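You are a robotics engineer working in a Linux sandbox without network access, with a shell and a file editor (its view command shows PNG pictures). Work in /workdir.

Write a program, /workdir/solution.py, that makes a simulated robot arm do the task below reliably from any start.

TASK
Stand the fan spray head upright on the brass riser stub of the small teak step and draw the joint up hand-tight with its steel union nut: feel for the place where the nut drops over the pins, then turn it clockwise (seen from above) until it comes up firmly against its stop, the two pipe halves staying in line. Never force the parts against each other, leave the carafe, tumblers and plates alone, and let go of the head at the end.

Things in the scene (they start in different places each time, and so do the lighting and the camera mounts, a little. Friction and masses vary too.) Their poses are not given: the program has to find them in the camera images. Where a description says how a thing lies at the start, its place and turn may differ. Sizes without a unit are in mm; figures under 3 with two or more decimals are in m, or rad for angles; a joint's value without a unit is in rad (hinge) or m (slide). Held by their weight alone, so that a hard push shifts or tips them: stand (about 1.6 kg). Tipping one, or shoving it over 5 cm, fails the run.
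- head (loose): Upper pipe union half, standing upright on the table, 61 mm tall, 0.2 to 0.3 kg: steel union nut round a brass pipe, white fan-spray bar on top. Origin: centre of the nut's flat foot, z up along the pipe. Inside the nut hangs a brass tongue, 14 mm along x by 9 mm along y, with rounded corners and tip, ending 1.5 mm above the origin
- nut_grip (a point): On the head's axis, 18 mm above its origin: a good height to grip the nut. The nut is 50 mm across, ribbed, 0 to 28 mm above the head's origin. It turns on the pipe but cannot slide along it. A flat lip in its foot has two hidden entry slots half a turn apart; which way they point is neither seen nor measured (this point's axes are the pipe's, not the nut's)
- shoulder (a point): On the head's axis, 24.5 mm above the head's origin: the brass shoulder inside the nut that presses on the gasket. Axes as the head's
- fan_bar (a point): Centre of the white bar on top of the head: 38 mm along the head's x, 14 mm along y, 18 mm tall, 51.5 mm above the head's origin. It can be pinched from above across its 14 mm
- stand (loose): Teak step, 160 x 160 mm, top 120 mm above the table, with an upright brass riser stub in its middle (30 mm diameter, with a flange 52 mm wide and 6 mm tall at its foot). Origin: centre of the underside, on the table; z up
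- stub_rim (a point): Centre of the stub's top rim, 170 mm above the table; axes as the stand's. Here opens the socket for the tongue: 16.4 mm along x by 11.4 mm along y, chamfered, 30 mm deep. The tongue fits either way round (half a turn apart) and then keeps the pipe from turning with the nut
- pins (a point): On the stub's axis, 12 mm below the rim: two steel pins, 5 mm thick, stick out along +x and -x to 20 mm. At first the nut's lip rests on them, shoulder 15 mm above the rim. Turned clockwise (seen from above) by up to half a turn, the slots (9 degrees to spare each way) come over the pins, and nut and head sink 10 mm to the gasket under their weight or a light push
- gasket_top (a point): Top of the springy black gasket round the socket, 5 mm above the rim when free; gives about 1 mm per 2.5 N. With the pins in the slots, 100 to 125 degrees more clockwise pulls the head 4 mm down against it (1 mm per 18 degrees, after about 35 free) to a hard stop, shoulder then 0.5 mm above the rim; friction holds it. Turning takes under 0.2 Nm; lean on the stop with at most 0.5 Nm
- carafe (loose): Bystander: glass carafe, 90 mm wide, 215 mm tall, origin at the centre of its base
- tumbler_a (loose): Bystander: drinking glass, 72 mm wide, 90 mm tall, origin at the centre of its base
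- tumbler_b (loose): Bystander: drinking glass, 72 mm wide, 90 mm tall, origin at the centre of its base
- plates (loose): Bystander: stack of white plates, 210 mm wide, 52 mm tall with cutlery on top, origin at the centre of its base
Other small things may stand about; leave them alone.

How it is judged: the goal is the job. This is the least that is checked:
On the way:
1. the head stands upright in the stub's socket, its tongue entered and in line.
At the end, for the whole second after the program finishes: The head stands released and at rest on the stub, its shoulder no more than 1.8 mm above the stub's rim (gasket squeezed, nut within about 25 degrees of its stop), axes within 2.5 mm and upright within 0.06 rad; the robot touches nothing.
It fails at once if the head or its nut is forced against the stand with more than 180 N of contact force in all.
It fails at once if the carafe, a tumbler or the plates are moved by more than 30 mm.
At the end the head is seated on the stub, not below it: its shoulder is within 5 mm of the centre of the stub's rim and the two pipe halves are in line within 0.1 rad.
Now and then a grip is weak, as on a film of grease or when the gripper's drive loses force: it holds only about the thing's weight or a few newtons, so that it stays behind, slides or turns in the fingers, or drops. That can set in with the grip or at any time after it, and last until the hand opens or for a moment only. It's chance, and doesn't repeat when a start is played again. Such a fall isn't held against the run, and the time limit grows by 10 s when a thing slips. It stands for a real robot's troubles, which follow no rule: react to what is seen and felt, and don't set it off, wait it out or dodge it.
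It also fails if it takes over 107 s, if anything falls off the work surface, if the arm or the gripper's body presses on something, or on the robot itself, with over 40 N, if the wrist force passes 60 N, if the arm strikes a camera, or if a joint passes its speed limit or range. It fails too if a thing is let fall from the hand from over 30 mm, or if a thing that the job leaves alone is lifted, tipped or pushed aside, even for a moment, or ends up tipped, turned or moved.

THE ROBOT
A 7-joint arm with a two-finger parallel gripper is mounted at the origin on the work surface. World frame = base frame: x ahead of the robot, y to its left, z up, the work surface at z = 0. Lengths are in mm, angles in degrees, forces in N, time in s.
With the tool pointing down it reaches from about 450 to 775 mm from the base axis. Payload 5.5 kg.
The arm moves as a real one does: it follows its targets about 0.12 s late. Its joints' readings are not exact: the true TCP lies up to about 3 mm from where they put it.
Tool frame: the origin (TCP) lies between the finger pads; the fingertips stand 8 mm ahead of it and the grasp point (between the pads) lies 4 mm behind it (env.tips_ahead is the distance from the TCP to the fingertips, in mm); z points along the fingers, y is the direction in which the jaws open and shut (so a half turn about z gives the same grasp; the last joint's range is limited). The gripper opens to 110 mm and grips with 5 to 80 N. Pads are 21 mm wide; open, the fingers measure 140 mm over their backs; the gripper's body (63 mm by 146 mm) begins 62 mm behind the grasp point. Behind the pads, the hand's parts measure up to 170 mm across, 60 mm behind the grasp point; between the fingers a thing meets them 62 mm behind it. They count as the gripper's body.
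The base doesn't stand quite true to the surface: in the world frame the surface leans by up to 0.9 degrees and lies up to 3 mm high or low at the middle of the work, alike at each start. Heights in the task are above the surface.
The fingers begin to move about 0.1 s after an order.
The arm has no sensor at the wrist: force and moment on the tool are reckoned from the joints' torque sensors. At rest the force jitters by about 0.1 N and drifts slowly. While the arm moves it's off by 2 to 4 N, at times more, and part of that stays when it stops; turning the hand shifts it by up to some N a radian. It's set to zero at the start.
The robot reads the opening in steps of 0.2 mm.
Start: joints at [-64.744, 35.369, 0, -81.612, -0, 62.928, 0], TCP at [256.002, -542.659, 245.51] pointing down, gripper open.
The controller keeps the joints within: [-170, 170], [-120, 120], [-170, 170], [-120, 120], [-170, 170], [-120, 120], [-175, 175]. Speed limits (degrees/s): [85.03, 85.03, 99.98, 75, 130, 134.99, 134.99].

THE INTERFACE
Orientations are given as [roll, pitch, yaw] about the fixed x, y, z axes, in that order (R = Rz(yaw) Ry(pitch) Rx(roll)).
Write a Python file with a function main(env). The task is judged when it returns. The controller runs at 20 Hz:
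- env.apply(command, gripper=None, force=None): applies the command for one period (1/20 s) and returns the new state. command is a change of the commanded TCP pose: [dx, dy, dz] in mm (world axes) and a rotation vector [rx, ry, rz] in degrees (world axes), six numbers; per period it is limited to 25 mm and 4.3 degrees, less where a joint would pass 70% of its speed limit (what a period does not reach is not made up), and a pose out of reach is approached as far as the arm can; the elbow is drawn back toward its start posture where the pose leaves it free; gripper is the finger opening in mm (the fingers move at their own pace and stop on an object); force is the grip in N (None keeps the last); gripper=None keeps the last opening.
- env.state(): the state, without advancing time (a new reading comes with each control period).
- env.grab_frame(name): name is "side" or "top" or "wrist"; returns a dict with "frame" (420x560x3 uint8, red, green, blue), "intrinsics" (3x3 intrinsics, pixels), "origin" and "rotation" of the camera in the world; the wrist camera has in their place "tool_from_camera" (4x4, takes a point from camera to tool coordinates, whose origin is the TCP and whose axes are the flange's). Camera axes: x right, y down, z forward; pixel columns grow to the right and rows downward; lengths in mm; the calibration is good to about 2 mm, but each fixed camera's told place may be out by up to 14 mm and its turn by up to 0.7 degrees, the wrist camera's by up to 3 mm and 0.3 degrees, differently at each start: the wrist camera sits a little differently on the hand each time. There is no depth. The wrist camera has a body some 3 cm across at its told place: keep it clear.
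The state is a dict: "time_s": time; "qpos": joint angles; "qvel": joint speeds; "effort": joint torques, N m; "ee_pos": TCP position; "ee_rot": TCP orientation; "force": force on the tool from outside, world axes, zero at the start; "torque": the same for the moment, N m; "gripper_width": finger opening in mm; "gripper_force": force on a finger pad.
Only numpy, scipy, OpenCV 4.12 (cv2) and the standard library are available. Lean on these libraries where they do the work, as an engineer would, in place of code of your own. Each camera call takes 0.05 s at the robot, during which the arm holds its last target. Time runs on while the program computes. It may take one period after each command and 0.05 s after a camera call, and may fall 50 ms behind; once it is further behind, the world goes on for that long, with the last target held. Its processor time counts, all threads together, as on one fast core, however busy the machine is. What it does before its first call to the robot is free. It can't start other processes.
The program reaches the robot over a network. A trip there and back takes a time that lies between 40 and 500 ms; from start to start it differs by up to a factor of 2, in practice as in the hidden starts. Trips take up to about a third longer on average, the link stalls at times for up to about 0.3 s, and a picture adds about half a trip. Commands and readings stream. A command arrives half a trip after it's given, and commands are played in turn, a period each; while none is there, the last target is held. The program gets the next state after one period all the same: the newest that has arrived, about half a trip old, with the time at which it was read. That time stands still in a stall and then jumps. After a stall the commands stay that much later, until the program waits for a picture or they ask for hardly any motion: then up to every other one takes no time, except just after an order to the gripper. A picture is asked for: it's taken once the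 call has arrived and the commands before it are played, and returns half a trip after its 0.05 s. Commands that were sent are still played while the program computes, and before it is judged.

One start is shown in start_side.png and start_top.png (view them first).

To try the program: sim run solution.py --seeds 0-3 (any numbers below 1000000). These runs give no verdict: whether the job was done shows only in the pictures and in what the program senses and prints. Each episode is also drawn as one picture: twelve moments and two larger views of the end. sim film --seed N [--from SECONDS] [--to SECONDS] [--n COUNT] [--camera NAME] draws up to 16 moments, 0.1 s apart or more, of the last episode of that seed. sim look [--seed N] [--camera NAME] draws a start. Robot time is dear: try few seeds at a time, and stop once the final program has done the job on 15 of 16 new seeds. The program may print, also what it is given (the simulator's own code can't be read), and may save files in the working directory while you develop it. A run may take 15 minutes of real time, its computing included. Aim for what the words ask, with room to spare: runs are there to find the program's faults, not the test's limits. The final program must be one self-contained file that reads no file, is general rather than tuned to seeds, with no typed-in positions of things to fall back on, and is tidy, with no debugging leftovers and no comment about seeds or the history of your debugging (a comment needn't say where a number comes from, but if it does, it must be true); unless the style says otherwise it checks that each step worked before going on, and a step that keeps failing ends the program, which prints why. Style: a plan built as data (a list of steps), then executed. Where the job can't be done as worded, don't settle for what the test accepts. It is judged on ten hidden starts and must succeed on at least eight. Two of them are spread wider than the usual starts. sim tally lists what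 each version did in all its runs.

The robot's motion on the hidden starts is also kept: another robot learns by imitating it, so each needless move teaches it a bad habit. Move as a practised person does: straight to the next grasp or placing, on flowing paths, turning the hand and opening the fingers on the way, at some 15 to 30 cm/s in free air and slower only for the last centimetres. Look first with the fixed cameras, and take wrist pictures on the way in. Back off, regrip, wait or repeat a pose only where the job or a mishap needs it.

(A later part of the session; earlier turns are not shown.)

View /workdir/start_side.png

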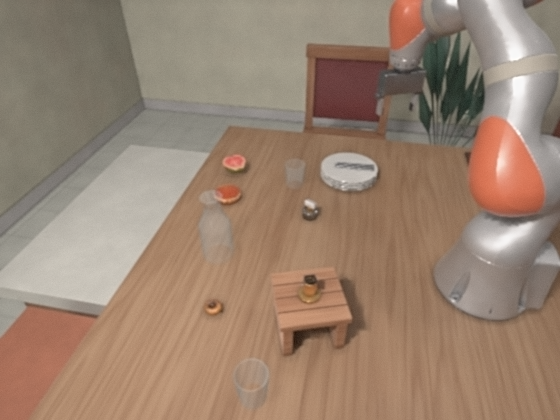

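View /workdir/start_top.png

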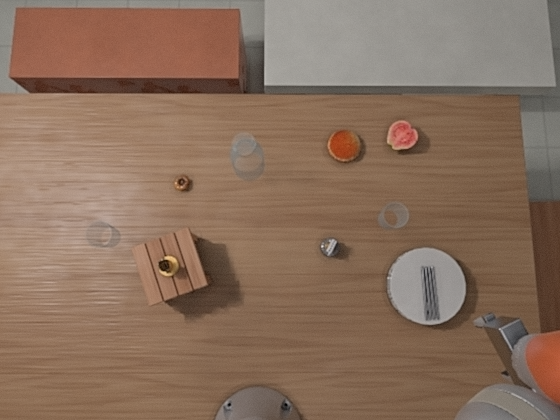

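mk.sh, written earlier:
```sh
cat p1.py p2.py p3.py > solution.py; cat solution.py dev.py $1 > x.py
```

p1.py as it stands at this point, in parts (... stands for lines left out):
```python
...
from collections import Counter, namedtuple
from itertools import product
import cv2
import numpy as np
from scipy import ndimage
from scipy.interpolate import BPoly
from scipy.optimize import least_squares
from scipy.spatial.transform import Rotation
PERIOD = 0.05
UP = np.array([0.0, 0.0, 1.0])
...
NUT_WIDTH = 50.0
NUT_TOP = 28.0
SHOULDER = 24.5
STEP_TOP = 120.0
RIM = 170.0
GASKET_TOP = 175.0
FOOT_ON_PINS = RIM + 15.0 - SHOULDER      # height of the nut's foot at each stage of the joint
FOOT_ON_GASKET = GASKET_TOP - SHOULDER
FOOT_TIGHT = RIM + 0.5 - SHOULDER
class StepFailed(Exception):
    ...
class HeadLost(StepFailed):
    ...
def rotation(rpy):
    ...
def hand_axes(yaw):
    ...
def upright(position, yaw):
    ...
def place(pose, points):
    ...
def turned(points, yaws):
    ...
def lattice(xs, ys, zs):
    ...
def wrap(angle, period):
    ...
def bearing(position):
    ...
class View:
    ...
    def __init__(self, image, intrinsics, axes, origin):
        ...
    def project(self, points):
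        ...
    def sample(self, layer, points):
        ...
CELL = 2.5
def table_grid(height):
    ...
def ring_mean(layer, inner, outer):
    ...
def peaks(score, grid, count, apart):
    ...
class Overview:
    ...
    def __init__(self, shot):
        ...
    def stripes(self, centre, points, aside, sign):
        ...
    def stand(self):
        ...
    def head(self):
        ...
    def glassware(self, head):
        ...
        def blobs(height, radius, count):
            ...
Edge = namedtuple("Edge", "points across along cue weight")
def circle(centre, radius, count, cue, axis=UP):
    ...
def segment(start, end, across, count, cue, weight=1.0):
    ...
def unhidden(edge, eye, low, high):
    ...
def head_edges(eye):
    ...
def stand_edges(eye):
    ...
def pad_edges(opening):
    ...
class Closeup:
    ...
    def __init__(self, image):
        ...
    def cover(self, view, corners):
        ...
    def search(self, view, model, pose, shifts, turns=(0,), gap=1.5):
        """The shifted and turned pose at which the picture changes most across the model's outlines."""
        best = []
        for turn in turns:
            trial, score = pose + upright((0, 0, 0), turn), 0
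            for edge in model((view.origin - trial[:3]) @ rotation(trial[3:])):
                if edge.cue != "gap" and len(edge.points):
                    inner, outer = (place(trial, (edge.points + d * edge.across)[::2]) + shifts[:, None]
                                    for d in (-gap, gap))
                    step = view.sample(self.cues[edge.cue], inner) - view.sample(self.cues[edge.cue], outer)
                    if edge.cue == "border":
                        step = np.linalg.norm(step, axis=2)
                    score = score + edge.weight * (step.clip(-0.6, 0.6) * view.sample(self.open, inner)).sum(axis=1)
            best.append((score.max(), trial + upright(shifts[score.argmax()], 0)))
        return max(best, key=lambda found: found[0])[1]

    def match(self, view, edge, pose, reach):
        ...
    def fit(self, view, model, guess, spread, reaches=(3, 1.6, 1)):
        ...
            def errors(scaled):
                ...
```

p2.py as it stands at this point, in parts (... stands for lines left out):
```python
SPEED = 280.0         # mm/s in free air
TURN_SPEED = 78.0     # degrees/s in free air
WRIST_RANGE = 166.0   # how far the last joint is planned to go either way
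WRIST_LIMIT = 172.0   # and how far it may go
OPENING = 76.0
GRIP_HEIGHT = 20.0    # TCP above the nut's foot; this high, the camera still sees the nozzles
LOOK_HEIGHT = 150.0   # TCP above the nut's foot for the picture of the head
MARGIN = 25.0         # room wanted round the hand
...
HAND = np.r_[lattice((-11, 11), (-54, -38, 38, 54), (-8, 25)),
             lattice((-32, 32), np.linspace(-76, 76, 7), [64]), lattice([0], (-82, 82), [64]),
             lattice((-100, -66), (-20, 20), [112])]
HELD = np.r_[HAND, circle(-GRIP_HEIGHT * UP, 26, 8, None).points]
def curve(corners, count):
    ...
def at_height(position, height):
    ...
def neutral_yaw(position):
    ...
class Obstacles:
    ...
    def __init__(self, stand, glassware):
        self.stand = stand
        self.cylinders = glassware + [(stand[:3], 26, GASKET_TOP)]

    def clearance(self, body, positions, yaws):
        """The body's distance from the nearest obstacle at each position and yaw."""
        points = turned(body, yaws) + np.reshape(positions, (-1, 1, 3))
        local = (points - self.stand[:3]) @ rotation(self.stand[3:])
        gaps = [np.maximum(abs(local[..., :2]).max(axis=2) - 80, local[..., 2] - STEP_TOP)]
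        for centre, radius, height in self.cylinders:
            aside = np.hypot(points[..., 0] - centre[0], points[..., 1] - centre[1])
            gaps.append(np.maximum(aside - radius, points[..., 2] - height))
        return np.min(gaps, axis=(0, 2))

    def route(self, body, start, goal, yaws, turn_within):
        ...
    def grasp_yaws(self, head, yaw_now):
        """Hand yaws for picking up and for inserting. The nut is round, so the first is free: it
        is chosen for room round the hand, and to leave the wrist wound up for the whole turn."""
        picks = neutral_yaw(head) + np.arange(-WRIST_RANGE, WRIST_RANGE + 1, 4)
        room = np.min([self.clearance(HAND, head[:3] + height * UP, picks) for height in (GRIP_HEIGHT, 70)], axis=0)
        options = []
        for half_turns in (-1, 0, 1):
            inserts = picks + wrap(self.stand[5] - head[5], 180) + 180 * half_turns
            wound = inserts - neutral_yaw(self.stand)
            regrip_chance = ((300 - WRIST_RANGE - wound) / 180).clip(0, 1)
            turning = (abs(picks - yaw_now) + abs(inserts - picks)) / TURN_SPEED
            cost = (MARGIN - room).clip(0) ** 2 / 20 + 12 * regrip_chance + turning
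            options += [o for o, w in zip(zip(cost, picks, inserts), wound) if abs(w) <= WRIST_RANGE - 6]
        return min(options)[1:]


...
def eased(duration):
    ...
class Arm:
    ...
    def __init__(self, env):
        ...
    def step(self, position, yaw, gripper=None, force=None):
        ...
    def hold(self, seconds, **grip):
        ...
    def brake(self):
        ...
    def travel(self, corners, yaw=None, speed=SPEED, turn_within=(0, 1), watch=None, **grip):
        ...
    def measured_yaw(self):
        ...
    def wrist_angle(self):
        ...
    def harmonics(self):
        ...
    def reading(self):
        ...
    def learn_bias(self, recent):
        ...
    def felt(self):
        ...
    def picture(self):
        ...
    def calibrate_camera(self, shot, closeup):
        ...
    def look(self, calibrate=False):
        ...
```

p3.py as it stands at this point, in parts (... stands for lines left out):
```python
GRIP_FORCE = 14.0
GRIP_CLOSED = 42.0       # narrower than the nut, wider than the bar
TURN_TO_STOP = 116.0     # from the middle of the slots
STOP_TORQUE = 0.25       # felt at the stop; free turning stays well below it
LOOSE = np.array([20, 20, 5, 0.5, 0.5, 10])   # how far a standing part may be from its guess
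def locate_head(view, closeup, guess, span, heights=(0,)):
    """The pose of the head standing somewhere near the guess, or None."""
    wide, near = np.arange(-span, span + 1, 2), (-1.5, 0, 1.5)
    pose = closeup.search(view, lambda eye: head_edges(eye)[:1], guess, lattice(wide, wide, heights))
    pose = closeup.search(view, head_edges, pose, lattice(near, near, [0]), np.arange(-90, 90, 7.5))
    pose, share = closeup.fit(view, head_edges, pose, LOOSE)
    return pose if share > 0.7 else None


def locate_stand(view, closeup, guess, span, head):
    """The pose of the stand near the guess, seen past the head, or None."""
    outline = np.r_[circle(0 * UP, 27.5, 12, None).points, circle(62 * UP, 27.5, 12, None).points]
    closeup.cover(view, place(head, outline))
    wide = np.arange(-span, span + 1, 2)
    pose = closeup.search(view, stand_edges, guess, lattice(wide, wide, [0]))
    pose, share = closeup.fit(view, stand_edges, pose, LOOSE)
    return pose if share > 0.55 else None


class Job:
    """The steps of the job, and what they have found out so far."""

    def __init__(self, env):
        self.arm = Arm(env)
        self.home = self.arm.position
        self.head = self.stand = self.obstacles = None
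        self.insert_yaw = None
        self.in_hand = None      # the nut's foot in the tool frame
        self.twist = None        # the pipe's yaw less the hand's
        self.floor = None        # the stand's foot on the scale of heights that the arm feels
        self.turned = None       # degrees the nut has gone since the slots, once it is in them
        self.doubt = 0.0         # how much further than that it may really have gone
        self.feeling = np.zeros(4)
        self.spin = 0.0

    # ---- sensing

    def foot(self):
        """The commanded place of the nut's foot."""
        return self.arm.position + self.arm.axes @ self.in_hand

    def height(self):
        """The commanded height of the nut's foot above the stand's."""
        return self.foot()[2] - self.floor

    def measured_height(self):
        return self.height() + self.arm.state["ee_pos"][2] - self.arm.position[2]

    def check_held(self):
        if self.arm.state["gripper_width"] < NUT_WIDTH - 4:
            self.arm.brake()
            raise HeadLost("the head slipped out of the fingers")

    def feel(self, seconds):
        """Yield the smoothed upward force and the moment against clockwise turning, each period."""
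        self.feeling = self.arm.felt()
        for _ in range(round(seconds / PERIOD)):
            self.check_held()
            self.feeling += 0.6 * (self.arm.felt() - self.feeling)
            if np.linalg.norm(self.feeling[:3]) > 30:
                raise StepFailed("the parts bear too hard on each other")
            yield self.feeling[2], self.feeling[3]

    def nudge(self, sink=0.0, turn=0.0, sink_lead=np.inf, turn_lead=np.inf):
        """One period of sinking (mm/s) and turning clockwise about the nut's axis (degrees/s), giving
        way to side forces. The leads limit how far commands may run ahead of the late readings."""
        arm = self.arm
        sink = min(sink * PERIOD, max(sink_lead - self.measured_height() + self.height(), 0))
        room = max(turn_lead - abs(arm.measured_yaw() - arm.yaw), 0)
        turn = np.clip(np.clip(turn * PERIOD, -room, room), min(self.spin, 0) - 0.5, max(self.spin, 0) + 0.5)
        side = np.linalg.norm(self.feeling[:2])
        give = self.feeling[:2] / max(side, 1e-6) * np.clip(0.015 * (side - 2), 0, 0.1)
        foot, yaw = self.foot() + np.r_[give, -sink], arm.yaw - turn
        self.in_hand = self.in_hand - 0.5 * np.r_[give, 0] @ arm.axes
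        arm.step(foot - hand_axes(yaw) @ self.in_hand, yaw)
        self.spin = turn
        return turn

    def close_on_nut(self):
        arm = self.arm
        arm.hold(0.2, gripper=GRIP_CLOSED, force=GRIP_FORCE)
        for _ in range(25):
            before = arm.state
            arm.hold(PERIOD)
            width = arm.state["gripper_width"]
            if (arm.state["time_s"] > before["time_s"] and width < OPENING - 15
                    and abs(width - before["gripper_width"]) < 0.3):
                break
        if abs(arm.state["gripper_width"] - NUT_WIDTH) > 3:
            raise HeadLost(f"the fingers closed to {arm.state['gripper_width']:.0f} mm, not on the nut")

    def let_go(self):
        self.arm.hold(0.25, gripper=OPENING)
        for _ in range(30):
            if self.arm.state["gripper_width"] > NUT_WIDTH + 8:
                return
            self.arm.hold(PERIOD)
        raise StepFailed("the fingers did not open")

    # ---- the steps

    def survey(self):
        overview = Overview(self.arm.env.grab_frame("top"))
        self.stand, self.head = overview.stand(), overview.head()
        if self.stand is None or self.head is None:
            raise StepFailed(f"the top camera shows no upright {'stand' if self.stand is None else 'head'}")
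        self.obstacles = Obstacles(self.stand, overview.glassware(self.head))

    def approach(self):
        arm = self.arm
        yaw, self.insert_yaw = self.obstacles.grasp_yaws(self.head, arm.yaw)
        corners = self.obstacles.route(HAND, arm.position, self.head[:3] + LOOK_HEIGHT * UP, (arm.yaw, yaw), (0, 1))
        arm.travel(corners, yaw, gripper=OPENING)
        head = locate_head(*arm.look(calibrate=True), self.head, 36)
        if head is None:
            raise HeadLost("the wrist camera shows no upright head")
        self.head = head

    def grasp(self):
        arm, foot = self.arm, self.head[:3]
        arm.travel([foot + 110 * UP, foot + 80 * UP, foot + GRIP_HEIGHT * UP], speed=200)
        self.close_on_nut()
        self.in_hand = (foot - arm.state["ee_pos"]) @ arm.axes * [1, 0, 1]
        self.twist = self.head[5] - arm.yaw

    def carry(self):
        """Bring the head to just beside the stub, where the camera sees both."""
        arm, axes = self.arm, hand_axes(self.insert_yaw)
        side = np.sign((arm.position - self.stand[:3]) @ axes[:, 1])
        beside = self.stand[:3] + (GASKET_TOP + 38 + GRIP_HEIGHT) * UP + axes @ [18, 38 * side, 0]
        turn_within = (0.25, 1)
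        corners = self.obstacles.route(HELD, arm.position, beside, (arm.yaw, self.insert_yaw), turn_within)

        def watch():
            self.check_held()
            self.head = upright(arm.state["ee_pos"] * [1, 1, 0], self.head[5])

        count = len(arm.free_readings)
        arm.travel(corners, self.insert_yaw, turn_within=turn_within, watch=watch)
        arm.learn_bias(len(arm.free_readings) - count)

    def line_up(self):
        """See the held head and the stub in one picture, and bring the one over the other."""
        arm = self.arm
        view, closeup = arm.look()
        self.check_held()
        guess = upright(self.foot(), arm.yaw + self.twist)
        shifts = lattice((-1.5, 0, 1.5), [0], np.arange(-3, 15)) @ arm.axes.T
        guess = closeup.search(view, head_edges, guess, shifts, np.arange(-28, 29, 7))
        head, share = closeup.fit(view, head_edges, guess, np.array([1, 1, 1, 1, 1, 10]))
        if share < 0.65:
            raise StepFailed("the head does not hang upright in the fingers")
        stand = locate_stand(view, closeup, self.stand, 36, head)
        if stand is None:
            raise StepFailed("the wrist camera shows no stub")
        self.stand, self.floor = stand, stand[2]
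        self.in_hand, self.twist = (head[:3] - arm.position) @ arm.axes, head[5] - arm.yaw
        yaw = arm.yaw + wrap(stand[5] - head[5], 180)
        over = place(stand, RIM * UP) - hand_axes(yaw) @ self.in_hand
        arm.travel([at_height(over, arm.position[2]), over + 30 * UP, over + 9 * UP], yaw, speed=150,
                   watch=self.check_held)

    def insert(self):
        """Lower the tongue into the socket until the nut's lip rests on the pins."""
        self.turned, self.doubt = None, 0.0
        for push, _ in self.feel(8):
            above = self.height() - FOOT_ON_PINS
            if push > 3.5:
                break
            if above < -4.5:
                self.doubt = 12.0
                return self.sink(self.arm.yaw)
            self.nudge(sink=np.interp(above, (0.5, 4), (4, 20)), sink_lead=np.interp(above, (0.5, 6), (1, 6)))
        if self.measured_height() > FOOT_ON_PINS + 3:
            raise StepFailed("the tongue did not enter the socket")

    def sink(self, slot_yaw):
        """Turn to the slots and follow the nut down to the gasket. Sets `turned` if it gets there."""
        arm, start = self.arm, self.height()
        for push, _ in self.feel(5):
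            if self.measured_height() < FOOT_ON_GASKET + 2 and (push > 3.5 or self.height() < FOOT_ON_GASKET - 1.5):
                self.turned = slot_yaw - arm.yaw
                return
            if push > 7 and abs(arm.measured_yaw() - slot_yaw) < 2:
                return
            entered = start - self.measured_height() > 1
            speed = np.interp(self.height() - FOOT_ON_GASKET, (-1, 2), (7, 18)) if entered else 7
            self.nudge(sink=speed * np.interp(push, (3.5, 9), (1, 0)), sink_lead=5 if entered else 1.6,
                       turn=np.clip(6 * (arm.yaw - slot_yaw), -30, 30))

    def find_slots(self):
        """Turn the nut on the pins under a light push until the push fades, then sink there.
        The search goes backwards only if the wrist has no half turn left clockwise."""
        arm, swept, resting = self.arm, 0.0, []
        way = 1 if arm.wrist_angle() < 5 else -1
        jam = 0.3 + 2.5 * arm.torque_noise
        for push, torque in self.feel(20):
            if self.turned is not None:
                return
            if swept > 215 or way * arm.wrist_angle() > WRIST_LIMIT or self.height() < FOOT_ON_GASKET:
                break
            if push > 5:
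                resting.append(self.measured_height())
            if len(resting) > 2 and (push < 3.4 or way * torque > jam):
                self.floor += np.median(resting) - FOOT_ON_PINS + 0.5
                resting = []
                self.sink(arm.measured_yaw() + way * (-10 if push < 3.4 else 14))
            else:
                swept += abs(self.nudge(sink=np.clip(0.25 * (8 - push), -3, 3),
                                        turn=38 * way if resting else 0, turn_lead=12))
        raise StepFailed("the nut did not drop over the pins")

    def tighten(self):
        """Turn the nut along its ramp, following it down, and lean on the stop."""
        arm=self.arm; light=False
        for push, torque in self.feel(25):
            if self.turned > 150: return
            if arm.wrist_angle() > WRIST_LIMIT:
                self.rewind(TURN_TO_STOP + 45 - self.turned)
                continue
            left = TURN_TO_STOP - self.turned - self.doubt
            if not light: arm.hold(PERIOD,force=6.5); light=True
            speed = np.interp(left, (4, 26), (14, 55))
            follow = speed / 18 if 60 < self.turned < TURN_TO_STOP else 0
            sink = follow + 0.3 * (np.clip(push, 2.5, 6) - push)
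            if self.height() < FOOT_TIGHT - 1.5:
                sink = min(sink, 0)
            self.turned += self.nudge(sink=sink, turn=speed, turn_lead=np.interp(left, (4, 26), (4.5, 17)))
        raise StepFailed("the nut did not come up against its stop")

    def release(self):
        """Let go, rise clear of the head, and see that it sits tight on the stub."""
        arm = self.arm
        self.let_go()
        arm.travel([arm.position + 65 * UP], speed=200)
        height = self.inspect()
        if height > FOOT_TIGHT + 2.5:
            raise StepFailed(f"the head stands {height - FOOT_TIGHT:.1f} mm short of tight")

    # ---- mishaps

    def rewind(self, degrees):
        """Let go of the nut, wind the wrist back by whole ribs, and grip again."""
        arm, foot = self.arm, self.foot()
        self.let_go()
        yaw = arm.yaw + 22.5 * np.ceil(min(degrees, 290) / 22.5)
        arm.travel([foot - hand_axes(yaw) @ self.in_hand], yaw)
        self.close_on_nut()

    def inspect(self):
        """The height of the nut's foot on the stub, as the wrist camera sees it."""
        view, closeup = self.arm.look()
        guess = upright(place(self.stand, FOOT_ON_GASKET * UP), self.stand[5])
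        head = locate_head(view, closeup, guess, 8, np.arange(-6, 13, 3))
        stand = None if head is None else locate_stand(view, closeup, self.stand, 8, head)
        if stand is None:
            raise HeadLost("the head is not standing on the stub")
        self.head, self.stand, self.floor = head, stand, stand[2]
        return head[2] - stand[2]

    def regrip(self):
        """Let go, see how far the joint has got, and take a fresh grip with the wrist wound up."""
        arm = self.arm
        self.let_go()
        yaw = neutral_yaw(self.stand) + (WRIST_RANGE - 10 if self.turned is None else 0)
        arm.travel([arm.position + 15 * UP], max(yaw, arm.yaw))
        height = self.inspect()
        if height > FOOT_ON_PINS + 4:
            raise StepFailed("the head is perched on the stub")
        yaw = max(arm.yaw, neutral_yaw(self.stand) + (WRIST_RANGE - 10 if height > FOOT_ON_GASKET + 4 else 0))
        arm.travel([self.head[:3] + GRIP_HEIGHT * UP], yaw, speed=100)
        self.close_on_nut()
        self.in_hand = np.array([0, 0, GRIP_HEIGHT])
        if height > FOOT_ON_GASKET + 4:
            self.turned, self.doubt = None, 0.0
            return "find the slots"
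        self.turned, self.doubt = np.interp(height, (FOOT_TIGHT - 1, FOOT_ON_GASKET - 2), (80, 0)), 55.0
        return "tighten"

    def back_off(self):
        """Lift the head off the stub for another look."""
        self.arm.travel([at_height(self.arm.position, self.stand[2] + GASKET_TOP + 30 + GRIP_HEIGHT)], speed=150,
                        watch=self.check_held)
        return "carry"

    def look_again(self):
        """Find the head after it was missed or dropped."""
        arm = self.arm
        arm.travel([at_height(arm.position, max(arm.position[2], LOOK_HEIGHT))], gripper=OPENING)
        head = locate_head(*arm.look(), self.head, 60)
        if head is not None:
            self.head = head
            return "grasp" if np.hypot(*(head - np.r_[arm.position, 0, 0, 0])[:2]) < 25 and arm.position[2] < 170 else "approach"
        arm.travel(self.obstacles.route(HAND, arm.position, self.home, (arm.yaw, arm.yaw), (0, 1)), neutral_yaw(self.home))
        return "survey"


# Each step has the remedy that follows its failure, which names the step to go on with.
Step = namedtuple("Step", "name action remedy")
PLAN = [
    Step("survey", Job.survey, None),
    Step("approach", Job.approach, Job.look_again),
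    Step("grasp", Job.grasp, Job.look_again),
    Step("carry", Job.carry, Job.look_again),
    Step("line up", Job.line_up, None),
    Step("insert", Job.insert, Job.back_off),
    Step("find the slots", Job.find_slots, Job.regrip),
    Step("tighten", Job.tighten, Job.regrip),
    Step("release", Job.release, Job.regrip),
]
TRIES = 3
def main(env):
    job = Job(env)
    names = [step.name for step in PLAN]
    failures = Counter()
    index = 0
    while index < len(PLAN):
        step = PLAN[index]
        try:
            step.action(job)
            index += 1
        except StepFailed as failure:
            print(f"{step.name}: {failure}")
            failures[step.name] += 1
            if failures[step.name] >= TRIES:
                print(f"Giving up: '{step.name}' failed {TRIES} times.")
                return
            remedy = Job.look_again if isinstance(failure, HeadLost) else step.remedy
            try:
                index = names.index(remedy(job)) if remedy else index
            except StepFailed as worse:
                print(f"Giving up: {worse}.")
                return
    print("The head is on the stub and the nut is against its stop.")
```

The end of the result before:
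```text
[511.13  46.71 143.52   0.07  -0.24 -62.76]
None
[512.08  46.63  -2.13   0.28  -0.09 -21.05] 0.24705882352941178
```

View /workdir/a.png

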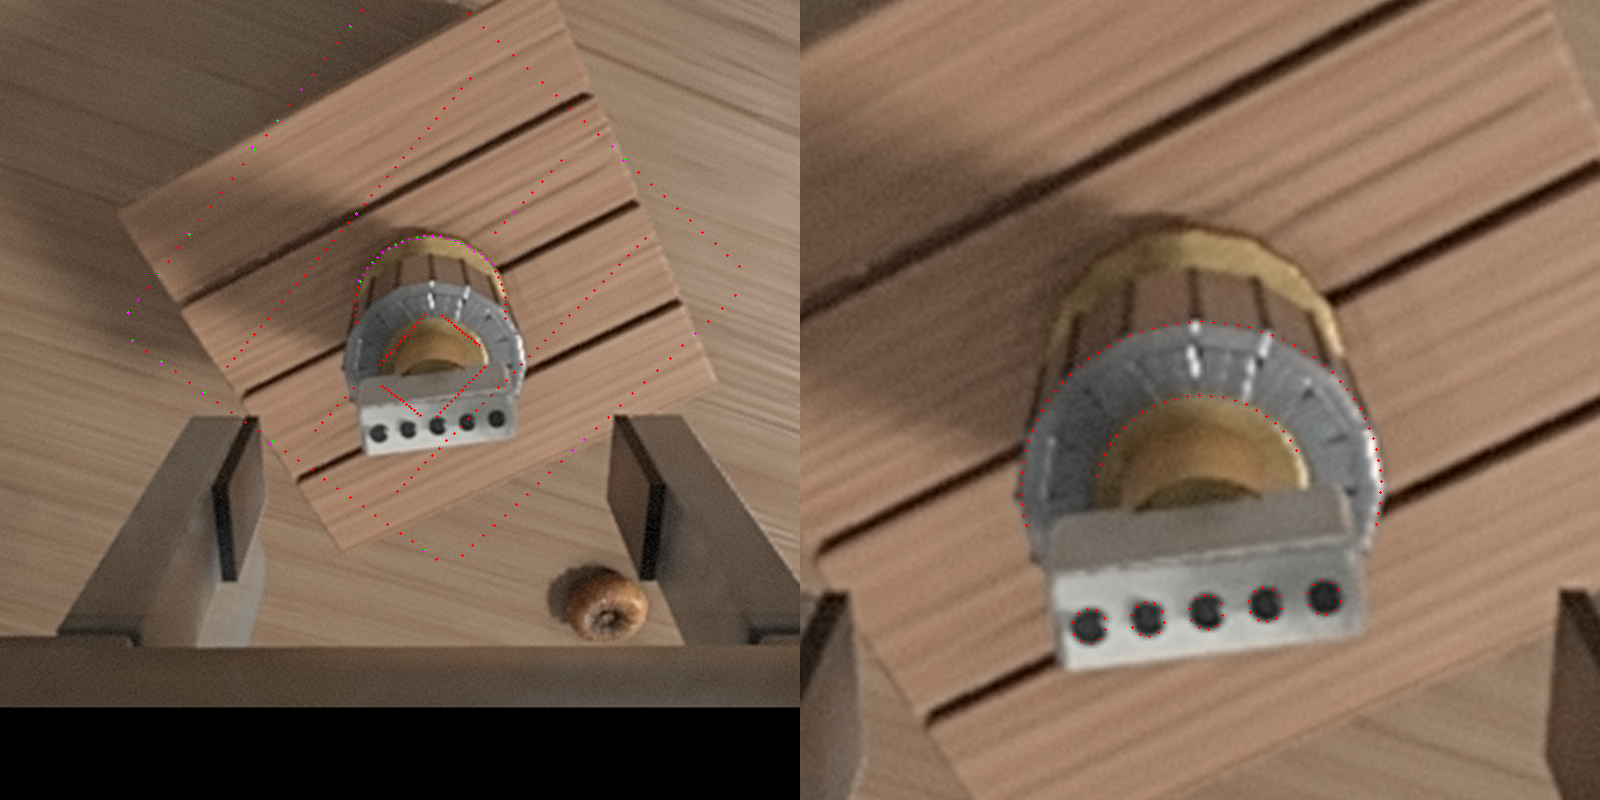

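```bash
cd /workdir; python3 - <<'E'
s=open('p1.py').read()
a=s.index('                if edge.cue != "gap" and len');b=s.index("            best.append((score.max(), trial")
s=s[:a]+'''                if len(edge.points):
                    inner, on, outer = (place(trial, (edge.points + d * edge.across)[::2]) + shifts[:, None]
                                        for d in (-gap, 0, gap))
                    cue = self.cues[edge.cue]
                    step = view.sample(cue, on if edge.cue == "gap" else inner) - view.sample(cue, outer)
                    if edge.cue == "border":
                        step = np.linalg.norm(step, axis=2)
                    score = score + edge.weight * (step.clip(-0.6, 0.6) * view.sample(self.open, on)).sum(axis=1)
'''+s[b:]
open('p1.py','w').write(s)
s=open('p2.py').read()
s=s.replace('''        self.stand = stand
        self.cylinders = glassware + [(stand[:3], 26, GASKET_TOP)]
''','''        self.stand = stand
        self.cylinders = glassware + [(stand[:3], 26, GASKET_TOP)]

    def shift(self, by):
        self.stand = self.stand + upright(by, 0)
        self.cylinders = [(centre + by, radius, height) for centre, radius, height in self.cylinders]
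''').replace("points[..., 2] - height))","points[..., 2] - centre[2] - height))")
s=s.replace("(abs(picks - yaw_now) + abs(inserts - picks))","(abs(picks - yaw_now) + 1.5 * abs(inserts - picks))")
open('p2.py','w').write(s)
E
cat > p3.py <<'E'

# ---------------------------------------------------------------- the job

GRIP_FORCE = 14.0
TURNING_FORCE = 6.0      # so light that the pads slip on the nut below 0.5 N m
GRIP_CLOSED = 42.0       # narrower than the nut, wider than the bar
TURN_TO_STOP = 116.0     # from the middle of the slots
LOOSE = np.array([20, 20, 5, 0.5, 0.5, 10])   # how far a standing part may be from its guess


def locate_head(view, closeup, guess, span, heights=(0,), spread=LOOSE):
    """The pose of the head standing somewhere near the guess, or None."""
    wide, near = np.arange(-span, span + 1, 2), (-1.5, 0, 1.5)
    pose = closeup.search(view, lambda eye: head_edges(eye)[:2], guess, lattice(wide, wide, heights))
    pose = closeup.search(view, head_edges, pose, lattice(near, near, [0]), np.arange(-90, 90, 7.5))
    pose, share = closeup.fit(view, head_edges, pose, spread)
    return pose if share > 0.7 else None


def locate_stand(view, closeup, guess, span, head, turns=(0,)):
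    """The pose of the stand near the guess, seen past the head, or None."""
    outline = np.r_[circle(0 * UP, 27.5, 12, None).points, circle(62 * UP, 27.5, 12, None).points]
    closeup.cover(view, place(head, outline))
    wide = np.arange(-span, span + 1, 2)
    pose = closeup.search(view, stand_edges, guess, lattice(wide, wide, [0]), turns)
    pose, share = closeup.fit(view, stand_edges, pose, LOOSE)
    return pose if share > 0.55 else None


class StopDetector:
    """Sums how far the moment stands above that of free turning; the noisier the sensor, the
    more evidence it asks for."""

    def __init__(self, noise):
        self.needed = 0.2 + 45 * noise ** 2
        self.evidence = 0.0
        self.history = []

    def update(self, torque):
        earlier = self.history[-48:-8]
        free = sum(earlier) / (len(earlier) + 6)
        self.evidence = max(self.evidence + torque - free - 0.15, 0)
        self.history.append(torque)


class Job:
    """The steps of the job, the remedies for their failures, and what has been found out so far."""

    def __init__(self, env):
        self.arm = Arm(env)
        self.home = self.arm.position
        self.head = self.stand = self.obstacles = None
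        self.top_error = None    # where the wrist camera puts things, less where the top camera does
        self.pick_yaw = self.insert_yaw = None
        self.in_hand = None      # the nut's foot in the tool frame
        self.twist = None        # the pipe's yaw less the hand's
        self.floor = None        # the height of the stand's foot, corrected by touch
        self.turned = None       # degrees the nut has gone since the slots, once it is in them
        self.doubt = 0.0         # how much further than that it may really have gone
        self.turning_force = TURNING_FORCE
        self.feeling = np.zeros(4)
        self.spin = 0.0

    # ---- holding and feeling

    def foot(self):
        """The commanded place of the nut's foot."""
        return self.arm.position + self.arm.axes @ self.in_hand

    def height(self):
        """The commanded height of the nut's foot above the stand's."""
        return self.foot()[2] - self.floor

    def measured_height(self):
        return self.height() + self.arm.state["ee_pos"][2] - self.arm.position[2]

    def check_held(self):
        """Raise if the fingers are empty; otherwise note over which place the head now is."""
        state = self.arm.state
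        if state["gripper_width"] < NUT_WIDTH - 4:
            self.arm.brake()
            raise HeadLost("the head slipped out of the fingers")
        self.head = upright(at_height(state["ee_pos"], self.head[2]), self.head[5])

    def feel(self, seconds):
        """Yield the smoothed upward force and moment against clockwise turning, once a period."""
        self.feeling = self.arm.felt()
        for _ in range(round(seconds / PERIOD)):
            self.check_held()
            self.feeling += 0.6 * (self.arm.felt() - self.feeling)
            if np.linalg.norm(self.feeling[:3]) > 30:
                raise StepFailed("the parts bear too hard on each other")
            yield self.feeling[2], self.feeling[3]

    def nudge(self, sink=0.0, turn=0.0, sink_lead=np.inf, turn_lead=np.inf, force=None):
        """One period of sinking (mm/s) and turning clockwise about the nut's axis (degrees/s), giving
        way to side forces. The leads limit how far commands may run ahead of the late readings."""
        arm = self.arm
        sink = min(sink * PERIOD, max(sink_lead - self.measured_height() + self.height(), 0))
        room = max(turn_lead - abs(arm.measured_yaw() - arm.yaw), 0)
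        self.spin = np.clip(np.clip(turn * PERIOD, -room, room), min(self.spin, 0) - 0.5, max(self.spin, 0) + 0.5)
        side = np.linalg.norm(self.feeling[:2])
        give = np.r_[self.feeling[:2] / max(side, 1e-6) * np.clip(0.015 * (side - 2), 0, 0.1), 0]
        foot, yaw = self.foot() + give - sink * UP, arm.yaw - self.spin
        self.in_hand = self.in_hand - 0.5 * give @ arm.axes      # the nut may also sit off centre
        arm.step(foot - hand_axes(yaw) @ self.in_hand, yaw, force=force)
        return self.spin

    def close_on_nut(self, force):
        arm = self.arm
        arm.hold(0.2, gripper=GRIP_CLOSED, force=force)
        for _ in range(30):
            before = arm.state
            arm.hold(PERIOD)
            width = arm.state["gripper_width"]
            if (arm.state["time_s"] > before["time_s"] and width < OPENING - 15
                    and abs(width - before["gripper_width"]) < 0.3):
                break
        if abs(arm.state["gripper_width"] - NUT_WIDTH) > 3:
            raise HeadLost(f"the fingers closed to {arm.state['gripper_width']:.0f} mm, not on the nut")

    def let_go(self):
        self.arm.hold(0.2, gripper=OPENING, force=GRIP_FORCE)
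        for _ in range(30):
            if self.arm.state["gripper_width"] > NUT_WIDTH + 8:
                return
            self.arm.hold(PERIOD)
        raise StepFailed("the fingers did not open")

    def sink(self, slot_yaw):
        """Turn to the slots and follow the nut down to the gasket. Sets `turned` if it gets there."""
        arm, start = self.arm, self.height()
        for push, _ in self.feel(5):
            if self.measured_height() < FOOT_ON_GASKET + 2 and (push > 3.5 or self.height() < FOOT_ON_GASKET - 1.5):
                self.turned = slot_yaw - arm.yaw
                return
            if push > 7 and abs(arm.measured_yaw() - slot_yaw) < 2:
                return
            entered = start - self.measured_height() > 1
            speed = np.interp(self.height() - FOOT_ON_GASKET, (-1, 2), (7, 18)) if entered else 7
            self.nudge(sink=speed * np.interp(push, (3.5, 9), (1, 0)), sink_lead=5 if entered else 1.6,
                       turn=np.clip(6 * (arm.yaw - slot_yaw), -30, 30))

    def rewind(self, degrees):
        """Let go of the nut, wind the wrist back by whole ribs, and grip again."""
        arm, foot = self.arm, self.foot()
        self.let_go()
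        yaw = arm.yaw + 22.5 * np.ceil(degrees / 22.5)
        arm.travel([foot - hand_axes(yaw) @ self.in_hand], yaw)
        self.close_on_nut(self.turning_force)

    def inspect(self):
        """The height of the nut's foot on the stub as the wrist camera sees it, or None. Let go on
        the pins, the head leans over to one side of them."""
        view, closeup = self.arm.look()
        pins = place(self.stand, FOOT_ON_PINS * UP)
        head = locate_head(view, closeup, upright(pins, self.stand[5]), 8, np.arange(-16, 4, 3))
        for lean in (-12, 12):
            if head is None:
                head = locate_head(view, closeup, np.r_[pins, lean, 0, self.stand[5]], 6, spread=LOOSE + [0, 0, 0, 4, 4, 0])
        if head is None:
            return None
        stand = locate_stand(view, closeup, self.stand, 4, head, np.arange(-20, 5, 2))
        self.head, self.stand = head, self.stand if stand is None else stand
        return head[2] - self.stand[2]

    # ---- the steps

    def survey(self):
        """Find the parts and the glassware with the top camera."""
        overview = Overview(self.arm.env.grab_frame("top"))
        stand = overview.stand() if self.stand is None else self.stand
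        head = overview.head()
        if stand is None or head is None:
            raise StepFailed(f"the top camera shows no {'stand' if stand is None else 'upright head'}")
        if self.obstacles is None:
            self.stand, self.obstacles = stand, Obstacles(stand, overview.glassware(head))
        self.head = head if self.top_error is None else head + upright(self.top_error, 0)

    def approach(self):
        """Go above the head, turning and opening the hand on the way, and see exactly where it is."""
        arm = self.arm
        self.pick_yaw, self.insert_yaw = self.obstacles.grasp_yaws(self.head, arm.yaw)
        above = self.head[:3] + LOOK_HEIGHT * UP
        if self.obstacles.clearance(HAND, self.head[:3] + GRIP_HEIGHT * UP, [self.pick_yaw])[0] < 0:
            raise StepFailed("there is no room for the hand round the head")
        arm.travel(self.obstacles.route(HAND, arm.position, above, (arm.yaw, self.pick_yaw), (0, 1)),
                   self.pick_yaw, gripper=OPENING)
        first = self.top_error is None
        head = locate_head(*arm.look(calibrate=first), self.head, 36 if first else 70)
        if head is None:
            raise StepFailed("the wrist camera shows no upright head")
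        if first:
            self.top_error = head[:3] - self.head[:3]
            self.obstacles.shift(self.top_error)
            self.stand = self.obstacles.stand
        self.head = head

    def grasp(self):
        arm, foot = self.arm, self.head[:3]
        arm.travel([foot + 120 * UP, foot + 80 * UP, foot + GRIP_HEIGHT * UP], speed=220)
        self.close_on_nut(GRIP_FORCE)
        self.in_hand, self.twist = GRIP_HEIGHT * UP, self.head[5] - arm.yaw

    def carry(self):
        """Bring the head to just beside the stub, where the camera sees both."""
        arm = self.arm
        yaw = self.insert_yaw + wrap(self.stand[5] - self.twist - self.insert_yaw, 180)
        axes = hand_axes(yaw)
        side = np.copysign(38, (arm.position - self.stand[:3]) @ axes[:, 1])
        beside = self.stand[:3] + (GASKET_TOP + 38 + GRIP_HEIGHT) * UP + axes @ [18, side, 0]
        turn_within = (0.25, 1)
        corners = self.obstacles.route(HELD, arm.position, beside, (arm.yaw, yaw), turn_within)
        count = len(arm.free_readings)
        arm.travel(corners, yaw, turn_within=turn_within, watch=self.check_held)
        arm.learn_bias(len(arm.free_readings) - count)

    def line_up(self):
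        """See the held head and the stub in one picture, and bring the one over the other."""
        arm = self.arm
        view, closeup = arm.look()
        self.check_held()
        expected = upright(self.foot(), arm.yaw + self.twist)
        slides = lattice((-1.5, 0, 1.5), [0], np.arange(-3, 15)) @ arm.axes.T
        guess = closeup.search(view, head_edges, expected, slides, np.arange(-28, 29, 7))
        head, share = closeup.fit(view, head_edges, guess, np.array([1, 1, 1, 1, 1, 10]))
        if share < 0.65:
            raise StepFailed("the head does not hang upright in the fingers")
        if abs(expected[2] - head[2]) < 3:       # it has not slid, so its height is known better than seen
            sight = head[:3] + NUT_TOP * UP - view.origin
            head[:3] += sight * (expected[2] - head[2]) / sight[2]
        stand = locate_stand(view, closeup, self.stand, 24, head, (-3, 0, 3))
        if stand is None:
            raise StepFailed("the wrist camera shows no stub")
        self.stand, self.floor = stand, stand[2]
        self.in_hand, self.twist = (head[:3] - arm.position) @ arm.axes, head[5] - arm.yaw
        yaw = arm.yaw + wrap(stand[5] - head[5], 180)
        over = place(stand, RIM * UP) - hand_axes(yaw) @ self.in_hand
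        arm.travel([at_height(over, arm.position[2]), over + 30 * UP, over + 9 * UP], yaw, speed=150,
                   watch=self.check_held)

    def insert(self):
        """Lower the tongue into the socket until the nut's lip rests on the pins."""
        self.turned, self.doubt = None, 0.0
        for push, _ in self.feel(8):
            above = self.height() - FOOT_ON_PINS
            if push > 3.5:
                break
            if above < -4.5:                     # the slots are over the pins already
                self.doubt = 12.0
                return self.sink(self.arm.yaw)
            self.nudge(sink=np.interp(above, (0.5, 4), (4, 20)), sink_lead=np.interp(above, (0.5, 6), (1, 6)))
        if self.measured_height() > FOOT_ON_PINS + 3:
            raise StepFailed("the tongue did not enter the socket")

    def find_slots(self):
        """Turn the nut on the pins under a light push until the push fades, then sink there.
        The search goes backwards only if the wrist has no half turn left clockwise."""
        arm, swept, resting = self.arm, 0.0, []
        way = 1 if arm.wrist_angle() < 5 else -1
        jam = 0.3 + 2.5 * arm.torque_noise
        for push, torque in self.feel(20):
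            if self.turned is not None:
                return
            if swept > 215 or way * arm.wrist_angle() > WRIST_LIMIT or self.height() < FOOT_ON_GASKET:
                break
            if push > 5:
                resting.append(self.measured_height())
            if len(resting) > 2 and (push < 3.4 or way * torque > jam):
                self.floor += np.median(resting) - FOOT_ON_PINS + 0.5
                resting = []
                self.sink(arm.measured_yaw() + way * (-10 if push < 3.4 else 14))
            else:
                swept += abs(self.nudge(sink=np.clip(0.25 * (8 - push), -3, 3),
                                        turn=38 * way if resting else 0, turn_lead=12))
        raise StepFailed("the nut did not drop over the pins")

    def tighten(self):
        """Turn the nut along its ramp, following it down, and lean on the stop."""
        arm, force = self.arm, self.turning_force
        stop, read_at = StopDetector(arm.torque_noise), None
        for push, _ in self.feel(25):
            if arm.state["time_s"] != read_at:
                stop.update(arm.felt()[3])
                read_at = arm.state["time_s"]
            left = TURN_TO_STOP - self.turned - self.doubt
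            if stop.evidence > stop.needed and left + arm.measured_yaw() - arm.yaw < 0:
                return arm.hold(0.1)
            if stop.evidence > stop.needed + 2.5:
                raise StepFailed(f"the nut jammed {self.turned:.0f} degrees after the slots")
            if self.turned > TURN_TO_STOP + 30:
                break
            if arm.wrist_angle() > WRIST_LIMIT:
                self.rewind(TURN_TO_STOP + 45 - self.turned)
                self.doubt += 3
                continue
            speed = np.interp(left, (0, 22), (14, 55))
            follow = speed / 18 if 60 < self.turned < TURN_TO_STOP else 0
            sink = follow + 0.3 * (np.clip(push, 2.5, 6) - push)
            if self.height() < FOOT_TIGHT - 1.5:
                sink = min(sink, 0)
            self.turned += self.nudge(sink=sink, turn=speed, turn_lead=np.interp(left, (0, 22), (4.5, 17)), force=force)
            force = None
        raise StepFailed("the nut did not come up against its stop")

    def release(self):
        """Let go, rise clear of the head, and see that it sits tight on the stub."""
        self.let_go()
        self.arm.travel([self.arm.position + 60 * UP], speed=200)
        height = self.inspect()
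        if height is None:
            raise StepFailed("the wrist camera shows no head on the stub")
        if height > FOOT_TIGHT + 2:
            raise StepFailed(f"the head stands {height - FOOT_TIGHT:.1f} mm short of tight")

    # ---- the remedies: each returns the name of the step to go on with

    def stand_back(self):
        """Clear the top camera's view."""
        arm, yaw = self.arm, neutral_yaw(self.home)
        arm.travel(self.obstacles.route(HAND, arm.position, self.home, (arm.yaw, yaw), (0.2, 1)), yaw, turn_within=(0.2, 1))
        return "survey"

    def look_for_head(self):
        """After a miss or a drop, look first where the head was last held."""
        arm = self.arm
        if np.hypot(*(self.head - self.stand)[:2]) > 130:
            return "approach"
        above = self.stand[:3] + (FOOT_ON_PINS + 90) * UP
        arm.travel([at_height(arm.position, above[2]), above], gripper=OPENING)
        height = self.inspect()
        return self.stand_back() if height is None else self.grip_on_stub(height)

    def back_off(self):
        """Lift the head off the stub for another look."""
        self.arm.travel([at_height(self.arm.position, self.floor + GASKET_TOP + 30 + GRIP_HEIGHT)], speed=150,
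                        watch=self.check_held)
        return "carry"

    def regrip(self):
        """Let go, see how far the joint has got, and take a fresh grip."""
        self.let_go()
        self.arm.travel([at_height(self.arm.position, self.floor + FOOT_TIGHT + GRIP_HEIGHT + 60)], speed=200)
        return self.retighten()

    def retighten(self):
        height = self.inspect()
        if height is None:
            raise StepFailed("the wrist camera shows no head on the stub")
        return self.grip_on_stub(height)

    def grip_on_stub(self, height):
        """Grip the nut at the height where it was seen, with the wrist wound up for what is left."""
        arm, neutral = self.arm, neutral_yaw(self.stand)
        if height > FOOT_ON_PINS + 5:
            raise StepFailed("the head is perched on the stub")
        on_pins = height > FOOT_ON_GASKET + 4
        if on_pins:                              # jaws across the pins stand a leaning head up again
            yaw = neutral + WRIST_RANGE - (neutral + WRIST_RANGE - self.stand[5]) % 180
            height = FOOT_ON_PINS
        else:
            yaw = max(arm.yaw, neutral - 10)
        grip = place(self.stand, (height + GRIP_HEIGHT) * UP)
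        arm.travel([at_height(grip, arm.position[2]), grip], yaw, speed=150, turn_within=(0, 0.7))
        self.turning_force += 1
        self.close_on_nut(GRIP_FORCE if on_pins else self.turning_force)
        self.in_hand, self.floor = GRIP_HEIGHT * UP, self.stand[2]
        if on_pins:
            self.turned, self.doubt = None, 0.0
            return "find the slots"
        least = np.interp(height, (FOOT_TIGHT, FOOT_ON_GASKET - 1), (80, 0))
        most = np.interp(height, (FOOT_TIGHT + 2, FOOT_ON_GASKET - 1), (TURN_TO_STOP, 85))
        self.turned, self.doubt = least, most - least
        return "tighten"


# A failed step is followed by its remedy, or simply tried again if it has none.
Step = namedtuple("Step", "name action remedy")
PLAN = [
    Step("survey", Job.survey, None),
    Step("approach", Job.approach, Job.stand_back),
    Step("grasp", Job.grasp, Job.look_for_head),
    Step("carry", Job.carry, Job.look_for_head),
    Step("line up", Job.line_up, None),
    Step("insert", Job.insert, Job.back_off),
    Step("find the slots", Job.find_slots, Job.regrip),
    Step("tighten", Job.tighten, Job.regrip),
    Step("release", Job.release, Job.retighten),
]
TRIES = 3


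def main(env):
    job = Job(env)
    names = [step.name for step in PLAN]
    failures = Counter()
    index = 0
    while index < len(PLAN):
        step = PLAN[index]
        try:
            step.action(job)
            index += 1
        except StepFailed as failure:
            print(f"{step.name}: {failure}")
            failures[step.name] += 1
            if failures[step.name] >= TRIES:
                print(f"Giving up: '{step.name}' failed {TRIES} times.")
                return
            remedy = Job.look_for_head if isinstance(failure, HeadLost) else step.remedy
            try:
                index = names.index(remedy(job)) if remedy else index
            except StepFailed as worse:
                print(f"Giving up: {worse}.")
                return
    print("The head is on the stub and the nut is against its stop.")
E
sh mk.sh; sim run x.py --seeds 10,12,23,25,27,36 | grep -v -e drawn
```

```text
seed 10: ran (28.38 s, 0.48 s of it while the program computed)
  peaks (forces smoothed over 0.04 s; joint_speed as a share of its limit): {'wrist_N': 13.46, 'joint_speed': 0.53}
  printed:
    [0.0] survey q7 -0 S [507.5  48.    0.    0.    0.  -20. ] H [465.  -97.5   0.    0.    0.   32. ]
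    [3.0] approach q7 87 H [ 468.97 -100.2    -1.24   -0.27   -0.27   34.35] cam [-2.12 -1.53 -0.91] yaws 82 210 room [23.97]
    [4.5] grasp q7 87 inhand [ 0.  0. 20.] twist -47.816170627412475 S [511.47  45.3   -1.24   0.     0.   -20.  ]
    [8.4] line up q7 -14 inhand [-1.69  0.9  20.  ] twist -48.326927549926694 S [511.49  47.6   -3.24   0.38  -0.1  -20.49]
    [10.4] insert q7 -18 h 160.5 floor 0.0 turned None yaw 208 felt [-1.86  2.02  6.31  0.21]
    [13.6] find the slots q7 54 h 151.5 floor 0.2 turned -0.00013966470200443837 yaw 127 felt [ 0.91 -1.89  2.4   0.07]
    [19.7] tighten q7 144 h 146.2 floor 0.2 turned 137.80459691662733 yaw 34 felt [-4.96 -2.54  2.37  0.1 ]
    [21.0] release q7 148 rel [-1.87  0.27  2.18] [ -0.11  -0.09 -41.95] S [512.01  46.19  -4.68  -0.48  -0.13 -22.71]
    max side 6.4 up 17.5 tz 0.32
    release: the head stands 2.2 mm short of tight
    [25.6] tighten q7 20 h 148.1 floor 0.0 turned 38.24022822391261 yaw 169 felt [0.89 0.13 2.16 0.26]
    [26.9] release q7 19 rel [-1.09  0.88 -0.72] [  0.32   0.05 -45.13] S [511.18  47.45  -2.35  -0.14  -0.19 -25.59]
    max side 6.4 up 17.5 tz 0.43
    The head is on the stub and the nut is against its stop.
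    saved r12
seed 12: ran (24.16 s, 0.57 s of it while the program computed)
  peaks (forces smoothed over 0.04 s; joint_speed as a share of its limit): {'wrist_N': 19.38, 'joint_speed': 0.51}
  printed:
    [0.0] survey q7 0 S [ 419.5 -104.5    0.     0.     0.   -18. ] H [542.5 270.5   0.    0.    0.  -28. ]
    [4.4] approach q7 -72 H [543.57 263.57  -5.27  -0.11  -0.58 -32.47] cam [0.54 0.16 2.16] yaws 293 303 room [34.62]
    [5.9] grasp q7 -76 inhand [ 0.  0. 20.] twist -324.9754715117955 S [ 420.57 -111.43   -5.27    0.      0.    -18.  ]
    [9.3] line up q7 -140 inhand [-1.01 -0.5  20.  ] twist -324.5694484422902 S [ 426.54 -118.28   -3.12   -0.09   -0.42  -18.52]
    [10.6] insert q7 -140 h 162.5 floor 0.0 turned None yaw 306 felt [ 0.02  2.31  8.65 -0.05]
    [13.6] find the slots q7 -72 h 150.5 floor 2.4 turned -0.0017035162788090474 yaw 231 felt [-0.8   0.64  1.22 -0.04]
    [17.3] tighten q7 48 h 146.3 floor 2.4 turned 130.92322840780753 yaw 100 felt [-1.   -1.39  1.36  0.4 ]
    [18.5] release q7 55 rel [ 0.3  -0.19  2.42] [  0.13  -0.57 -36.77] S [ 426.54 -117.61   -2.08   -0.13   -0.55  -18.69]
    max side 5.7 up 22.4 tz 0.40
    release: the head stands 2.4 mm short of tight
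    [21.5] tighten q7 13 h 148.3 floor 0.0 turned 36.593494115741606 yaw 145 felt [0.84 0.1  2.4  0.38]
    [22.7] release q7 16 rel [-0.23 -0.25  1.61] [ -0.1   -0.33 -41.83] S [ 425.02 -118.68   -1.55   -1.01   -0.47  -23.22]
    max side 5.7 up 22.4 tz 0.40
    The head is on the stub and the nut is against its stop.
    saved r11
seed 23: ran (18.96 s, 0.47 s of it while the program computed)
  peaks (forces smoothed over 0.04 s; joint_speed as a share of its limit): {'wrist_N': 11.59, 'joint_speed': 0.44}
  printed:
    [0.0] survey q7 0 S [537.  98.   0.   0.   0. -22.] H [ 645.5 -110.5    0.     0.     0.    -4. ]
    [4.0] approach q7 -152 H [647.64 -99.31  -1.14  -0.33  -0.32  -2.35] cam [-0.99  0.7   3.12] yaws 336 318 room [23.37]
    [5.5] grasp q7 -155 inhand [ 0.  0. 20.] twist -338.637899639852 S [539.14 109.19  -1.14   0.     0.   -22.  ]
    [8.6] line up q7 -122 inhand [-1.38 -0.22 20.  ] twist -337.96533568587455 S [546.24 104.92  -5.07  -0.19  -0.51 -22.85]
    [10.1] insert q7 -123 h 161.2 floor 0.0 turned None yaw 315 felt [-2.16  1.06  4.7   0.05]
    [12.7] find the slots q7 -72 h 150.6 floor 0.9 turned -0.0014713105648525016 yaw 259 felt [1.52 1.06 0.47 0.31]
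    [16.3] tighten q7 49 h 146.3 floor 0.9 turned 129.21248173526837 yaw 130 felt [1.53 0.14 3.55 0.49]
    [17.6] release q7 55 rel [ 0.99 -0.45  1.17] [ -0.01  -0.1  -50.16] S [543.62 105.7   -4.95  -0.4   -0.63 -30.31]
    max side 5.0 up 14.2 tz 0.50
    The head is on the stub and the nut is against its stop.
    saved r10
seed 25: ran (19.7 s, 0.35 s of it while the program computed)
  peaks (forces smoothed over 0.04 s; joint_speed as a share of its limit): {'wrist_N': 14.12, 'joint_speed': 0.52}
  printed:
    [0.0] survey q7 0 S [495.5   7.5   0.    0.    0.   -8. ] H [ 523.  -142.5    0.     0.     0.    34. ]
    [3.0] approach q7 75 H [ 536.17 -143.57   -0.28   -0.62   -0.3    34.38] cam [-1.87 -1.54  0.68] yaws 91 229 room [25.37]
    [4.5] grasp q7 75 inhand [ 0.  0. 20.] twist -56.381195854929544 S [508.67   6.43  -0.28   0.     0.    -8.  ]
    [8.7] line up q7 -39 inhand [-0.3   0.34 20.  ] twist -57.62360527473942 S [507.68  11.3   -1.91   0.1   -0.26  -7.84]
    [10.8] insert q7 -44 h 159.7 floor 0.0 turned None yaw 230 felt [-2.19 -0.25  5.99 -0.01]
    [13.0] find the slots q7 -10 h 151.0 floor -0.5 turned -0.0003117960511360707 yaw 190 felt [ 0.54 -0.2   0.5  -0.03]
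    [16.9] tighten q7 112 h 146.4 floor -0.5 turned 132.6059505712222 yaw 58 felt [-0.5  -1.42  3.58  0.3 ]
    [18.2] release q7 119 rel [-0.16 -0.13  0.14] [ -0.81  -0.93 -33.14] S [507.62  10.16  -3.79  -0.2   -0.4  -13.7 ]
    max side 5.1 up 16.4 tz 0.30
    The head is on the stub and the nut is against its stop.
    saved r9
seed 27: ran (19.97 s, 0.24 s of it while the program computed)
  peaks (forces smoothed over 0.04 s; joint_speed as a share of its limit): {'wrist_N': 10.08, 'joint_speed': 0.69}
  printed:
    [0.0] survey q7 0 S [ 657.5 -205.     0.     0.     0.   -10. ] H [512.5 230.5   0.    0.    0.  -28. ]
    [4.1] approach q7 -59 H [509.16 235.9   -5.53  -0.08  -0.23 -26.45] cam [-0.15  2.18 -0.4 ] yaws 278 296 room [49.72]
    [5.5] grasp q7 -61 inhand [ 0.  0. 20.] twist -304.6644084504565 S [ 654.16 -199.6    -5.53    0.      0.    -10.  ]
    [9.3] line up q7 -127 inhand [ 0.42 -0.26 20.  ] twist -302.35406725147783 S [ 652.37 -201.61    0.61    0.12   -0.42  -10.65]
    [11.2] insert q7 -128 h 160.0 floor 0.0 turned None yaw 292 felt [-1.89 -0.22  6.47 -0.  ]
    [14.2] find the slots q7 -53 h 151.0 floor -0.2 turned -0.0028123655270633208 yaw 212 felt [ 0.64 -2.08  0.58 -0.  ]
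    [17.4] tighten q7 65 h 146.2 floor -0.2 turned 123.39054919608331 yaw 89 felt [1.14 0.5  3.98 0.27]
    [18.6] release q7 69 rel [0.24 0.11 1.56] [ -0.48  -0.12 -29.99] S [ 651.09 -201.02   -1.82    0.2    -0.28  -10.44]
    max side 3.8 up 12.4 tz 0.30
    The head is on the stub and the nut is against its stop.
    saved r13
seed 36: ran (20.03 s, 0.33 s of it while the program computed)
  peaks (forces smoothed over 0.04 s; joint_speed as a share of its limit): {'wrist_N': 15.11, 'joint_speed': 0.4}
  printed:
    [0.0] survey q7 0 S [385.5 233.    0.    0.    0.   -6. ] H [ 607.5 -215.5    0.     0.     0.    30. ]
    [3.0] approach q7 -34 H [ 614.84 -211.65    0.27   -0.62   -0.1    26.73] cam [-0.19  1.51 -0.9 ] yaws 202 346 room [29.09]
    [4.5] grasp q7 -36 inhand [ 0.  0. 20.] twist -175.72795419904918 S [392.84 236.85   0.27   0.     0.    -6.  ]
    [9.0] line up q7 -126 inhand [ 0.53 -0.51 20.  ] twist -175.41459077739486 S [387.67 240.08  -6.8   -0.19  -0.19  -5.74]
    [11.0] insert q7 -129 h 160.9 floor 0.0 turned None yaw 350 felt [-1.03  0.23  6.38  0.03]
    [13.1] find the slots q7 -102 h 151.4 floor 0.6 turned 4.573223350234912e-05 yaw 316 felt [ 0.56  2.55  2.01 -0.  ]
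    [17.2] tighten q7 14 h 146.5 floor 0.6 turned 130.69359049485013 yaw 185 felt [0.12 0.38 2.34 0.33]
    [18.5] release q7 20 rel [-0.06 -0.11 -0.65] [ -0.16  -0.33 -28.02] S [388.87 241.06  -4.14   0.32  -0.67  -8.05]
    max side 4.7 up 18.5 tz 0.33
    The head is on the stub and the nut is against its stop.
    saved r14
6 run
```

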